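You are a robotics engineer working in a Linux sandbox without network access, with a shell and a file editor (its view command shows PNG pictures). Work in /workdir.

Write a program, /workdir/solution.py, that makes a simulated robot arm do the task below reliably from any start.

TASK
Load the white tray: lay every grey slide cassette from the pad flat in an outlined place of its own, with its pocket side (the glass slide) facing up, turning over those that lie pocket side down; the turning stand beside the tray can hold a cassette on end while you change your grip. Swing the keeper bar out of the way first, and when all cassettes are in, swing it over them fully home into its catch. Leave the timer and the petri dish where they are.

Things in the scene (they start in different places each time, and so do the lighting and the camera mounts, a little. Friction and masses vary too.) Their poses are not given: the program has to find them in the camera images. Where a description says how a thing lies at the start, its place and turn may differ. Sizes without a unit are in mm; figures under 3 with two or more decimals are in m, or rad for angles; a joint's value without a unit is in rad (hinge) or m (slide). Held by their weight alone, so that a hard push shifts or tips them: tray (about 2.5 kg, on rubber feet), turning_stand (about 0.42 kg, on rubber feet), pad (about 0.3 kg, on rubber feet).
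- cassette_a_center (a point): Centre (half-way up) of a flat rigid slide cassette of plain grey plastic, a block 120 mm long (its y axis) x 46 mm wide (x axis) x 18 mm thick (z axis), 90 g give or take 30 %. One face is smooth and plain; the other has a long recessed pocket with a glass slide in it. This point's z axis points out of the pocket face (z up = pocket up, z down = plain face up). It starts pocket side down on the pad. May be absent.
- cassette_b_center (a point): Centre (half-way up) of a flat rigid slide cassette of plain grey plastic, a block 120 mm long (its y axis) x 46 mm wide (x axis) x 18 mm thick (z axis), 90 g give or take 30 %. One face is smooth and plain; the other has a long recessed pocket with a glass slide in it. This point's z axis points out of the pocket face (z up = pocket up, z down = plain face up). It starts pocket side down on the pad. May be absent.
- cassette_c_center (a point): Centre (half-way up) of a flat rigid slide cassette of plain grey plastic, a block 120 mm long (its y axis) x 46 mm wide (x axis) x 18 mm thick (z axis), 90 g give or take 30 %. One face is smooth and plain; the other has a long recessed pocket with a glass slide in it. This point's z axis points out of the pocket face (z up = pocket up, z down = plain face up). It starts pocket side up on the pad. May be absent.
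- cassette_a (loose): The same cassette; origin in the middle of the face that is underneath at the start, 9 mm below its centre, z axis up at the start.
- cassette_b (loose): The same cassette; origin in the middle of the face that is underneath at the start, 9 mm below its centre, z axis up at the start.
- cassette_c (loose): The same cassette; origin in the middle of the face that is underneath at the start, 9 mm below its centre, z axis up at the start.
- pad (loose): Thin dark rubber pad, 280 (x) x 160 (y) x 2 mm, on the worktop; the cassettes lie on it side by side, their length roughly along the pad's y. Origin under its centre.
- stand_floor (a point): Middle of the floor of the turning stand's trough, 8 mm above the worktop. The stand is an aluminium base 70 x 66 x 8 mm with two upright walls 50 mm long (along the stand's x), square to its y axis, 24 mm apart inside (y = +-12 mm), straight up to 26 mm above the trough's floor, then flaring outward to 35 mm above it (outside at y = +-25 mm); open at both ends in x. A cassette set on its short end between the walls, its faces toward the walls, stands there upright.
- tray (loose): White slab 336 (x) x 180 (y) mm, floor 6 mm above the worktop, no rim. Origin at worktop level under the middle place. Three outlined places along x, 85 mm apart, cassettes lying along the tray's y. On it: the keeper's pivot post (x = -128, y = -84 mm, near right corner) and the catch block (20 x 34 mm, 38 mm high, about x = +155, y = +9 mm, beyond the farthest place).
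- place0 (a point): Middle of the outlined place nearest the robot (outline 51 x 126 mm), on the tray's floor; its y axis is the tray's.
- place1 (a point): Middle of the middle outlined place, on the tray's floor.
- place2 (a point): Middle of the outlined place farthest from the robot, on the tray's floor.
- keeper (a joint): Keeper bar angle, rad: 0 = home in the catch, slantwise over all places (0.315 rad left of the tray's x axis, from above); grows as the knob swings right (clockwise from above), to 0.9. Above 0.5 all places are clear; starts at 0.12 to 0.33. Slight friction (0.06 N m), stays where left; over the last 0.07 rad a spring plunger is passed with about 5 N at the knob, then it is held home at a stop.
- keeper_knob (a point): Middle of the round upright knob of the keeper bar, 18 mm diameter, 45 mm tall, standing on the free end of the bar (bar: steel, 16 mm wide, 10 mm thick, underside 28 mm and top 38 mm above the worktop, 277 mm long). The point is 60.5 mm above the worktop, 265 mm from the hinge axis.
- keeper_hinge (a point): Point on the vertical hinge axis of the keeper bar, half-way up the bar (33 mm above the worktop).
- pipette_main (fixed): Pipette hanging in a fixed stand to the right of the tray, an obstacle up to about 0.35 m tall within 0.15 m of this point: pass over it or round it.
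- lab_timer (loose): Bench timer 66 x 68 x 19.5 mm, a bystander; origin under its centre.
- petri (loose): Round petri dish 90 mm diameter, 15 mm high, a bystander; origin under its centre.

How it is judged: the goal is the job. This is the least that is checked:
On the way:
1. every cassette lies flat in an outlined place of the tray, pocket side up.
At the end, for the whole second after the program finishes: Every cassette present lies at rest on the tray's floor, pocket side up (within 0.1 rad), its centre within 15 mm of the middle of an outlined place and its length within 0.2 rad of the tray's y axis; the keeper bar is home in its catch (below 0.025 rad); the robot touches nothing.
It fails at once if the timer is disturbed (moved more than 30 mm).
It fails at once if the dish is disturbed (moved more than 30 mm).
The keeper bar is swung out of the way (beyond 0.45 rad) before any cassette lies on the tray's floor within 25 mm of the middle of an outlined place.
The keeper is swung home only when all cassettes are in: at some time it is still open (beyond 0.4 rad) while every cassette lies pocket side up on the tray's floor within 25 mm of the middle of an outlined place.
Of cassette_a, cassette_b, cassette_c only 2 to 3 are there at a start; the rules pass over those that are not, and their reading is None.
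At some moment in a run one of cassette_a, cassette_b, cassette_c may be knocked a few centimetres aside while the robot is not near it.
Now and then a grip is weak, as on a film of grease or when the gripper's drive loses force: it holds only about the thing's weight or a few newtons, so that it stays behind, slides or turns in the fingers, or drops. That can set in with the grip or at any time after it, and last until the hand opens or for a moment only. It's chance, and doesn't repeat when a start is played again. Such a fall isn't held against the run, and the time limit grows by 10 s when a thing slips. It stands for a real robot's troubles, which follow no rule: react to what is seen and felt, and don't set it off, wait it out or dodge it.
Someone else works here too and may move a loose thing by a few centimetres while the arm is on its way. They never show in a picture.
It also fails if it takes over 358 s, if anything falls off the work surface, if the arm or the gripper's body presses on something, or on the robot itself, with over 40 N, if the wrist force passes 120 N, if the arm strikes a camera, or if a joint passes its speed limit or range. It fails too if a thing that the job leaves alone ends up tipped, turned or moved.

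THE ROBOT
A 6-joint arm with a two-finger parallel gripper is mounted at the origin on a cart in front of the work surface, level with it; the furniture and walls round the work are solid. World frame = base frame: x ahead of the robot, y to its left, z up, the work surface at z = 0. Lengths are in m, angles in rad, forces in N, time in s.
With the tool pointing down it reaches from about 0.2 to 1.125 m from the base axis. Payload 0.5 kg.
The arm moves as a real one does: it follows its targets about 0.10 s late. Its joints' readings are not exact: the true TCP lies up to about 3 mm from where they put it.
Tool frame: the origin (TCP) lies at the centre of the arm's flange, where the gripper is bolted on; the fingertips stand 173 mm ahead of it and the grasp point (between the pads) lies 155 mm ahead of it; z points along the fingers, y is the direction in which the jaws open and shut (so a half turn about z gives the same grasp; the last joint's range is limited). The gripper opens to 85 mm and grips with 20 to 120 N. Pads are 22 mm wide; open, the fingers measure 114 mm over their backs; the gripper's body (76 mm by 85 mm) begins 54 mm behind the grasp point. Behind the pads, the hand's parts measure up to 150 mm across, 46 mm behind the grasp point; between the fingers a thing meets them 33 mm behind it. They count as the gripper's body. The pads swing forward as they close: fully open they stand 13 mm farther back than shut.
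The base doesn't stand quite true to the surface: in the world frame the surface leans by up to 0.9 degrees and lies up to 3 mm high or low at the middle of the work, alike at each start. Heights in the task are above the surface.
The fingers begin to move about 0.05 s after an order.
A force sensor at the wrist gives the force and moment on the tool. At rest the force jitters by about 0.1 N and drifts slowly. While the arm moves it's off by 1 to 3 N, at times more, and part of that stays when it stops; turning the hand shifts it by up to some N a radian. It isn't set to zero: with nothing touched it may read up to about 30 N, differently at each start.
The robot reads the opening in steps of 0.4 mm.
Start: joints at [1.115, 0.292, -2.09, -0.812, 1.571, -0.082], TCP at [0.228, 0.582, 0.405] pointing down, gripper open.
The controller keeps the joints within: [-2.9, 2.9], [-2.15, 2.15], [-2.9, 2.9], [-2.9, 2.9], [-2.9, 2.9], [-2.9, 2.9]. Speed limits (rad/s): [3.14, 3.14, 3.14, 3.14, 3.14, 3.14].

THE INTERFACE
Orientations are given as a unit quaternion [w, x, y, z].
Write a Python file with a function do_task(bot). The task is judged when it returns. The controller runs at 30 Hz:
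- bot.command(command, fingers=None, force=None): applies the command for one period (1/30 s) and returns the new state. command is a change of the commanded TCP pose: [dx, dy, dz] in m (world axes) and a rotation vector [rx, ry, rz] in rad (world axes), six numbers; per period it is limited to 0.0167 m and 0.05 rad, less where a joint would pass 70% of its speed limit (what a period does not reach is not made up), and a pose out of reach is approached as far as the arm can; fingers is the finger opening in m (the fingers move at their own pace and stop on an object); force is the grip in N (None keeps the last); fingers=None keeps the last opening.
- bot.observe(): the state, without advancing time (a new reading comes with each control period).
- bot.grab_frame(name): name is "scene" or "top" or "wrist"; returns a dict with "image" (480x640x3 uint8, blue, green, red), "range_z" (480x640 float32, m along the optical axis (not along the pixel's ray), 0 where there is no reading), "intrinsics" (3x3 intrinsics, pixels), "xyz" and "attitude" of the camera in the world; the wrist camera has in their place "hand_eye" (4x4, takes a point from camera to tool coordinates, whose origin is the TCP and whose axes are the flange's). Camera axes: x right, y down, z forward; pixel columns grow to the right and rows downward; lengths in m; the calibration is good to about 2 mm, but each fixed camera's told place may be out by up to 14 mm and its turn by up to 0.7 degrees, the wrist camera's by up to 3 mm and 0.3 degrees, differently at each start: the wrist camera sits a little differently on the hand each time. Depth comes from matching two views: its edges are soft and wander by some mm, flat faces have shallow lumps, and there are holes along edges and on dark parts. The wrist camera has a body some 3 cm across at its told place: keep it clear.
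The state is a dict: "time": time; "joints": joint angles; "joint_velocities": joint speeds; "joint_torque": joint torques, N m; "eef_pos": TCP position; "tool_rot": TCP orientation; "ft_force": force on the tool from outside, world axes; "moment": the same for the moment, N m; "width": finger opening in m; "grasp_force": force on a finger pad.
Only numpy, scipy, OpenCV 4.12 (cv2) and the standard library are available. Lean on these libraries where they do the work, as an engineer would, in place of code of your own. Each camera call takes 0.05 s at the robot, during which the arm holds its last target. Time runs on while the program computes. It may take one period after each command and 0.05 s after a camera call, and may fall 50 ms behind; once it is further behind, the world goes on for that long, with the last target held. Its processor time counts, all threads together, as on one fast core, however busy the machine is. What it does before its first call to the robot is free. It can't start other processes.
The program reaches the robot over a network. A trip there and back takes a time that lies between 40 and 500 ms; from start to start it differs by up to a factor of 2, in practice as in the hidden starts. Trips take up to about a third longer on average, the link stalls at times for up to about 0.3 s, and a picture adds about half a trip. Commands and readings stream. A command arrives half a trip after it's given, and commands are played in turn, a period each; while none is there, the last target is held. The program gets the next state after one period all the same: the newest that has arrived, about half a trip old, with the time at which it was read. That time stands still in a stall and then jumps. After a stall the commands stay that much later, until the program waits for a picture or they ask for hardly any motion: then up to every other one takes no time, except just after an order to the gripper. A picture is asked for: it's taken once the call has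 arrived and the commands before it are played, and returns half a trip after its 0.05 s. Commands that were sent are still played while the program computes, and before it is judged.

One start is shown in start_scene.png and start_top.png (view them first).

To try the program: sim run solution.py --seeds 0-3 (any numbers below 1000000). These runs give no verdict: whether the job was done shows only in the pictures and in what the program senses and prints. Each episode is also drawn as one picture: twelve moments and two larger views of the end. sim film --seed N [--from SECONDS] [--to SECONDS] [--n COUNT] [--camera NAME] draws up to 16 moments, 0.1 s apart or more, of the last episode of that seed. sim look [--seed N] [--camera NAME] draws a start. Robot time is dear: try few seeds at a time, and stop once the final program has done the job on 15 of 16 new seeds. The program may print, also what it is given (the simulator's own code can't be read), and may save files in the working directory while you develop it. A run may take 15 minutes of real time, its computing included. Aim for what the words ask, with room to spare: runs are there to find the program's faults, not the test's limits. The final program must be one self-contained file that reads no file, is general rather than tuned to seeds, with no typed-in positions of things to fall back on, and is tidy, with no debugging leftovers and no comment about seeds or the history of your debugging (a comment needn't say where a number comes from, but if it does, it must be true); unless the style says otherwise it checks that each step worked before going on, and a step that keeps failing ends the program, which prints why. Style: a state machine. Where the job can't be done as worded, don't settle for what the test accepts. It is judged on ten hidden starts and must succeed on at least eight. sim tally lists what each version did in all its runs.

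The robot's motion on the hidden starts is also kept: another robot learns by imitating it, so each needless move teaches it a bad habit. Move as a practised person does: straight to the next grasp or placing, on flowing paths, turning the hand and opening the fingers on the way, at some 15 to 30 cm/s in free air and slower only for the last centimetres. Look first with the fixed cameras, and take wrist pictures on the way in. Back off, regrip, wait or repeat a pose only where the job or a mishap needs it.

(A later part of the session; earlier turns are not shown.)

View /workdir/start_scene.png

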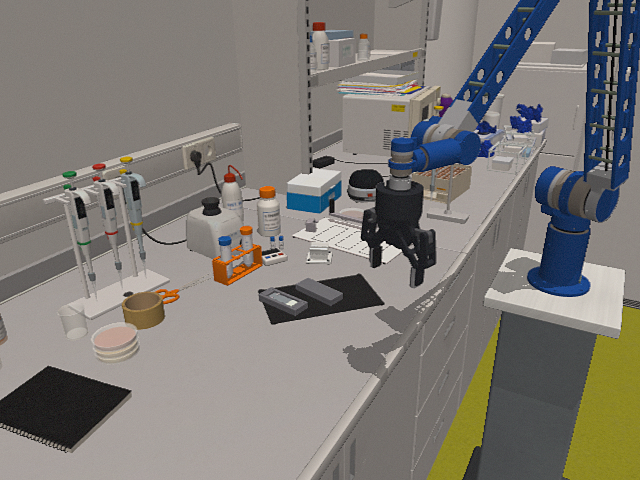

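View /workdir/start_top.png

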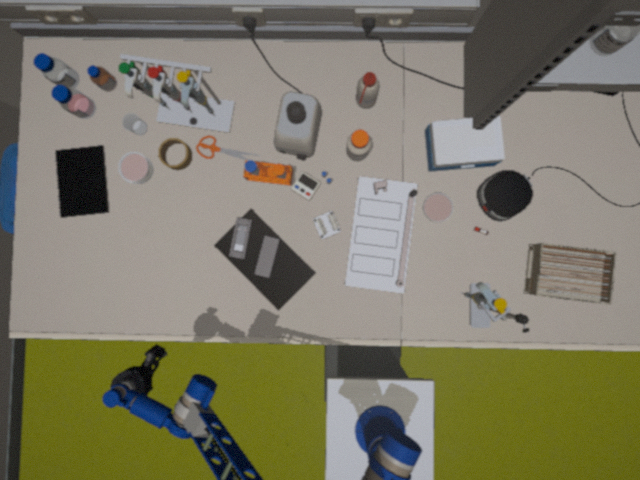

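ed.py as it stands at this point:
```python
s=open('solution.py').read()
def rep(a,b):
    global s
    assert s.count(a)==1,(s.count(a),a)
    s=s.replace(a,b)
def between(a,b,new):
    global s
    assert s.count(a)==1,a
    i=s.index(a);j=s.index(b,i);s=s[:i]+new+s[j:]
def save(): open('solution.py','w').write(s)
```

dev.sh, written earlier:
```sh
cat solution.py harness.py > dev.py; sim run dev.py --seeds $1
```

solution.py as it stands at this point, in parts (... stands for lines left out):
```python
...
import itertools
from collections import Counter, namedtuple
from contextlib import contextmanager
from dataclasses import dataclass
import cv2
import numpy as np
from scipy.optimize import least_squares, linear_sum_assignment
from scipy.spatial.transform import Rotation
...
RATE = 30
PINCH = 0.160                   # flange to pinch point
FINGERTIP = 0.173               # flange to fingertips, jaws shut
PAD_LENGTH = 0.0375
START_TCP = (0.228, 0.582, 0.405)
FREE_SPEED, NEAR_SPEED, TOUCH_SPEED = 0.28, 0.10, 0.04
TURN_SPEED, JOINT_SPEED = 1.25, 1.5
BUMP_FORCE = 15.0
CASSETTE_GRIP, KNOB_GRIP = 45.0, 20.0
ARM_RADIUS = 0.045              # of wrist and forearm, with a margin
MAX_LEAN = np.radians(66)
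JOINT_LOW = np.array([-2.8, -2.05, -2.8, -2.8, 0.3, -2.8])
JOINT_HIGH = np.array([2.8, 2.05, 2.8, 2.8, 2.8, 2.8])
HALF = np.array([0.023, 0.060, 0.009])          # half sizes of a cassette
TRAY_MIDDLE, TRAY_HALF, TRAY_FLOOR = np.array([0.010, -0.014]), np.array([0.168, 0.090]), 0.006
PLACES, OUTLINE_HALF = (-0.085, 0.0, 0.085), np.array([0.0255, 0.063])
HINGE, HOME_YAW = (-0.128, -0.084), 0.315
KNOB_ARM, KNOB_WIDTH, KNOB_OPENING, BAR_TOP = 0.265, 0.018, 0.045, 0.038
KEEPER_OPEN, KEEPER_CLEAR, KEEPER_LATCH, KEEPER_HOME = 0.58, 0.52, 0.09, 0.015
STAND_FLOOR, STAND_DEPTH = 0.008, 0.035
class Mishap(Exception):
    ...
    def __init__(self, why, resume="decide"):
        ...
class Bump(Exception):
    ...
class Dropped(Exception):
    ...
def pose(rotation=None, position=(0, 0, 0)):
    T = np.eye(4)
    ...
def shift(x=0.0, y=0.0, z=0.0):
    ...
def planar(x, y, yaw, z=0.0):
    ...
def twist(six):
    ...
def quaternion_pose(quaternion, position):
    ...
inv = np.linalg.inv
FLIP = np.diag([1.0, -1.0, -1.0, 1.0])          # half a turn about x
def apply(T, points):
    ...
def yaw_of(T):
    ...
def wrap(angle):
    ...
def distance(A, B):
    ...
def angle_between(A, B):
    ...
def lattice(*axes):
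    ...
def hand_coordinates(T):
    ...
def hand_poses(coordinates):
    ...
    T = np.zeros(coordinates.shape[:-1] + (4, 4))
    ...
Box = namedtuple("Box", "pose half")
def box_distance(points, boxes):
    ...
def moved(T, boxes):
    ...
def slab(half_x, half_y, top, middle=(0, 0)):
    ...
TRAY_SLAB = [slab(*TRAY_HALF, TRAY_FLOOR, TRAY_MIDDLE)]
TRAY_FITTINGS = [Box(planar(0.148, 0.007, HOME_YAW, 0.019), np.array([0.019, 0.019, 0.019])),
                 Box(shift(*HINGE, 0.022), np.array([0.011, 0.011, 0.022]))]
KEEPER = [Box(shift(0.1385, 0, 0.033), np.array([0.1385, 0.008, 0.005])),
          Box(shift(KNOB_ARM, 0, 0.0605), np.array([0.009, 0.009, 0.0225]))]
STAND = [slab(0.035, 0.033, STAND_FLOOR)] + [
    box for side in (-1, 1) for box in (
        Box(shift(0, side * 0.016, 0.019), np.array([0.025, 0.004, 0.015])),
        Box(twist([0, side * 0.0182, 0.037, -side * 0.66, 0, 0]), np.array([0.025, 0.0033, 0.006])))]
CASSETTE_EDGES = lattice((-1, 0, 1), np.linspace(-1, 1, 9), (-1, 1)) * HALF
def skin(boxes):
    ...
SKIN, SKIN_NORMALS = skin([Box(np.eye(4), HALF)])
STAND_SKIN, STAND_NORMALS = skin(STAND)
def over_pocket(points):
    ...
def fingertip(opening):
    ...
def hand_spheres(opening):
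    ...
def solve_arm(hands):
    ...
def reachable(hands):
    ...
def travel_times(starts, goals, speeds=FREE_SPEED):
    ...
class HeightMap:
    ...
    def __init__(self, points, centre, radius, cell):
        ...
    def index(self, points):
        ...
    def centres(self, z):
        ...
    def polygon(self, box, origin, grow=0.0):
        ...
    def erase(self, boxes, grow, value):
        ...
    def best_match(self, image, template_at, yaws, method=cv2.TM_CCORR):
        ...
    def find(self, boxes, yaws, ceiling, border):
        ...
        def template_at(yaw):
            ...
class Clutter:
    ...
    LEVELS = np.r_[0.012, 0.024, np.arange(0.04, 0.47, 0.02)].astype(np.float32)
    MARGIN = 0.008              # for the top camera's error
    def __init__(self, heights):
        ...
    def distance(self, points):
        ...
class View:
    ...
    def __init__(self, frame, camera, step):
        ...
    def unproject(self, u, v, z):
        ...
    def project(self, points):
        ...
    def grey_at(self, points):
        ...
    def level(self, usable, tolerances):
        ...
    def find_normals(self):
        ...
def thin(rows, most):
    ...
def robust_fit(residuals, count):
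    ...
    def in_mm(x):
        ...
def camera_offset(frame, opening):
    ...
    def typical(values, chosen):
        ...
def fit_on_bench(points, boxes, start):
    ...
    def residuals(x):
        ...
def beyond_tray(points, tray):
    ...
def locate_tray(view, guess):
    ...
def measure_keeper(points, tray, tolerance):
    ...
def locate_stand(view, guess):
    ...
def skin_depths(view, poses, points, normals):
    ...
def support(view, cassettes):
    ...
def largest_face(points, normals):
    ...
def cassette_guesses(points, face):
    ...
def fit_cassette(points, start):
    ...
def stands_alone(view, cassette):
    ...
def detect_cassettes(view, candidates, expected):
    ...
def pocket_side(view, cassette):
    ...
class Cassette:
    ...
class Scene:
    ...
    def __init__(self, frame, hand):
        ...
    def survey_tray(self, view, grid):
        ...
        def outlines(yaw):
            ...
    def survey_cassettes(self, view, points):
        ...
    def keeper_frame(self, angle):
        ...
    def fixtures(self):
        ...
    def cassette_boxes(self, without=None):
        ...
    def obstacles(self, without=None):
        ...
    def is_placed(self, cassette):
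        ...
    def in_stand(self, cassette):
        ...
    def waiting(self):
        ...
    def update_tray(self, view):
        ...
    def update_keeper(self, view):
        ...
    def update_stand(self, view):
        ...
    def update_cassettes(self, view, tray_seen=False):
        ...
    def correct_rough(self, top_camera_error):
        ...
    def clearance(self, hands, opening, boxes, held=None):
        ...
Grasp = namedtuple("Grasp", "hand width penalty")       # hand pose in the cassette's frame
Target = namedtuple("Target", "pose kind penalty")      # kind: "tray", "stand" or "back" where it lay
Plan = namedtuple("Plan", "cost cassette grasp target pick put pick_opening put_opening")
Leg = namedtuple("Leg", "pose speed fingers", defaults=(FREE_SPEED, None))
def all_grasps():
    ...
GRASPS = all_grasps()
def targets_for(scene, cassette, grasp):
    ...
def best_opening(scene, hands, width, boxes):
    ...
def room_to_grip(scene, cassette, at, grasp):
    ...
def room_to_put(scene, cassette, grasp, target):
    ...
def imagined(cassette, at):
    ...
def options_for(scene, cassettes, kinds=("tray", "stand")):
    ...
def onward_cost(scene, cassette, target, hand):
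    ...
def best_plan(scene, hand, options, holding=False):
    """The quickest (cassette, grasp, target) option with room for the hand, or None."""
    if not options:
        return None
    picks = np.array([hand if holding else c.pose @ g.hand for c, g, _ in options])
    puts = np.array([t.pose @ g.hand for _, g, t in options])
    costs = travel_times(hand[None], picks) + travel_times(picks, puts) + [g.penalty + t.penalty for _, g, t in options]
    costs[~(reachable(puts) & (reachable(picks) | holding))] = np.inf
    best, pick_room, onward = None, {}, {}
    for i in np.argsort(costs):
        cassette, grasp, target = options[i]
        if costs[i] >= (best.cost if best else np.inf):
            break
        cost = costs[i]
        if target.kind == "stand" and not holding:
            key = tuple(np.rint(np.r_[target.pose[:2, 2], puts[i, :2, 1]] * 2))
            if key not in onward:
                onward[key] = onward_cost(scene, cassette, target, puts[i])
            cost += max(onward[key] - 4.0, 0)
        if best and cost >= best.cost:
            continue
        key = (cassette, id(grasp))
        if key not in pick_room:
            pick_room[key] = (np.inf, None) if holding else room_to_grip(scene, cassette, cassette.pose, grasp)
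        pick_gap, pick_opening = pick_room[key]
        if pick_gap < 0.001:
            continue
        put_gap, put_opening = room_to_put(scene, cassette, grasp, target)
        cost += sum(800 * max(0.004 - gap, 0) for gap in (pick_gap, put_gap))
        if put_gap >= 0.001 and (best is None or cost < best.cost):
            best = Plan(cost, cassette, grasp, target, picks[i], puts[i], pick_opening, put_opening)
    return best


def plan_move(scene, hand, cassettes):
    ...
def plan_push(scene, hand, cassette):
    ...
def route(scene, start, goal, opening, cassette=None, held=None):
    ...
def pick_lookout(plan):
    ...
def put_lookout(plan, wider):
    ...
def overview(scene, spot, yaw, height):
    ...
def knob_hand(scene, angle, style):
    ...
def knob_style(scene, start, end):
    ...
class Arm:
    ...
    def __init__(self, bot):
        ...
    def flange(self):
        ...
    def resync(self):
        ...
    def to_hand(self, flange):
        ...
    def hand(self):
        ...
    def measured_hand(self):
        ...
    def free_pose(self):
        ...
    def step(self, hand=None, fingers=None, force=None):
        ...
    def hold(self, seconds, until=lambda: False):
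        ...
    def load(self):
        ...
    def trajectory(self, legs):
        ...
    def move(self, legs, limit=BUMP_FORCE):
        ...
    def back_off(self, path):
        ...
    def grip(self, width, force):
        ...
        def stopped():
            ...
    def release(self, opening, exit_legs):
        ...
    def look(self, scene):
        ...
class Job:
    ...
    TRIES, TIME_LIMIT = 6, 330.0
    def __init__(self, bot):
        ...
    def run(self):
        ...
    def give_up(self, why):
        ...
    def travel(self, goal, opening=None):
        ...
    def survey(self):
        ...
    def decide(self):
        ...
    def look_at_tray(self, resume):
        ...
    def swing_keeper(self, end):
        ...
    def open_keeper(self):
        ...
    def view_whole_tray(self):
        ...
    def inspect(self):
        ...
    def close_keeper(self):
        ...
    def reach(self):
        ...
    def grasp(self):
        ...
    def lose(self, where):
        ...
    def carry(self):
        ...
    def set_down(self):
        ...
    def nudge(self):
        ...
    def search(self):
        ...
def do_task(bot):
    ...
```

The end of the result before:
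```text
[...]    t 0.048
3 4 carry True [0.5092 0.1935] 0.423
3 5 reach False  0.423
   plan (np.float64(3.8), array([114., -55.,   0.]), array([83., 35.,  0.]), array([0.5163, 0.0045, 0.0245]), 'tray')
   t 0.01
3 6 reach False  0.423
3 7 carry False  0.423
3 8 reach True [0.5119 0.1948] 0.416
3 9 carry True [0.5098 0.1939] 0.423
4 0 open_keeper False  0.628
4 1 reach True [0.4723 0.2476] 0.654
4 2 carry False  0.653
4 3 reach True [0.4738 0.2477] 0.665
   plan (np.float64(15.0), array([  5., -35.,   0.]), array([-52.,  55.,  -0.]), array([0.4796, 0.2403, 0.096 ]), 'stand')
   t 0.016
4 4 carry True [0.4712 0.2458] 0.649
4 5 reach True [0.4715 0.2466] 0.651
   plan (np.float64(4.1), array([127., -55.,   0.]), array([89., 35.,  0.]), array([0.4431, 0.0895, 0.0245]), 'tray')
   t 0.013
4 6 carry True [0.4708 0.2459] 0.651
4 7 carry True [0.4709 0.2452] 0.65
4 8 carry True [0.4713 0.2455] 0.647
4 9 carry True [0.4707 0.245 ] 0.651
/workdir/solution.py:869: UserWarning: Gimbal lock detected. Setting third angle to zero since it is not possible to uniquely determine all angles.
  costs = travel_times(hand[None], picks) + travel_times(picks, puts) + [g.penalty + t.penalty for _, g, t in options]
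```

```bash
cd /workdir; python3 - <<'E'
from ed import *
between("    costs = travel_times(hand[None], picks)","    best, pick_room","""    costs = np.array([g.penalty + t.penalty for _, g, t in options])
    possible = reachable(puts) & (reachable(picks) | holding)
    if not possible.any():
        return None
    costs[~possible] = np.inf
    costs[possible] += travel_times(hand[None], picks[possible]) + travel_times(picks[possible], puts[possible])
""")
save()
E
wc solution.py; sh dev.sh 3-6
```

```text
 1404  7742 66315 solution.py
seed 3: ran (74.61 s, 1.95 s of it while the program computed)
  peaks (forces smoothed over 0.04 s; joint_speed as a share of its limit): {'wrist_N': 11.57, 'joint_speed': 0.5}; upsets: ['tray was moved 25 mm at 2.6 s', 'cassette_c knocked at 36.9 s']
  printed:
    42.1 s, close_keeper: a cassette is not in its place
    62.9 s, close_keeper: the keeper stands at 0.059 rad
    68.1 s, close_keeper: the keeper stands at 0.060 rad
    Done after 73.2 s: 2 cassettes in, keeper home.
    /workdir/runs/6_1695.pkl keeper 0.0024 [[-84.1, 0.3, 15.1, -0.006, 1], [2.2, -2.6, 15.1, 0.003, 1]]
seed 4: ran (46.85 s, 1.32 s of it while the program computed)
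  peaks (forces smoothed over 0.04 s; joint_speed as a share of its limit): {'wrist_N': 11.16, 'joint_speed': 0.5}
  printed:
    19.9 s, reach: the cassette needs another grip
    Done after 45.4 s: 2 cassettes in, keeper home.
    /workdir/runs/7_1691.pkl keeper 0.0002 [[-0.1, -2.0, 15.1, -0.014, 1], [-84.6, -1.6, 15.0, -0.001, 1]]
seed 5: ran (50.98 s, 1.47 s of it while the program computed)
  peaks (forces smoothed over 0.04 s; joint_speed as a share of its limit): {'wrist_N': 11.68, 'joint_speed': 0.48}
  printed:
    44.4 s, close_keeper: the keeper stands at 0.057 rad
    Done after 49.5 s: 2 cassettes in, keeper home.
    /workdir/runs/5_1694.pkl keeper 0.0038 [[-82.8, 0.7, 14.8, -0.007, 1], [2.3, -3.1, 14.6, 0.01, 1]]
seed 6: ran (83.27 s, 2.08 s of it while the program computed)
  peaks (forces smoothed over 0.04 s; joint_speed as a share of its limit): {'wrist_N': 11.17, 'joint_speed': 0.48}; upsets: ['cassette_a knocked at 38.5 s']
  printed:
    44.1 s, close_keeper: a cassette is not in its place
    65.9 s, close_keeper: the keeper stands at 0.063 rad
    71.2 s, close_keeper: the keeper stands at 0.061 rad
    76.5 s, close_keeper: the keeper stands at 0.063 rad
    Done after 81.8 s: 2 cassettes in, keeper home.
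    /workdir/runs/8_1692.pkl keeper 0.0052 [[89.9, -0.6, 15.2, 0.019, 1], [0.9, -2.7, 15.3, -0.006, 1]]
seed 3 drawn, picture: /workdir/pics/film_17_3.png
seed 4 drawn, picture: /workdir/pics/film_17_4.png
seed 5 drawn, picture: /workdir/pics/film_17_5.png
seed 6 drawn, picture: /workdir/pics/film_17_6.png
4 run
```

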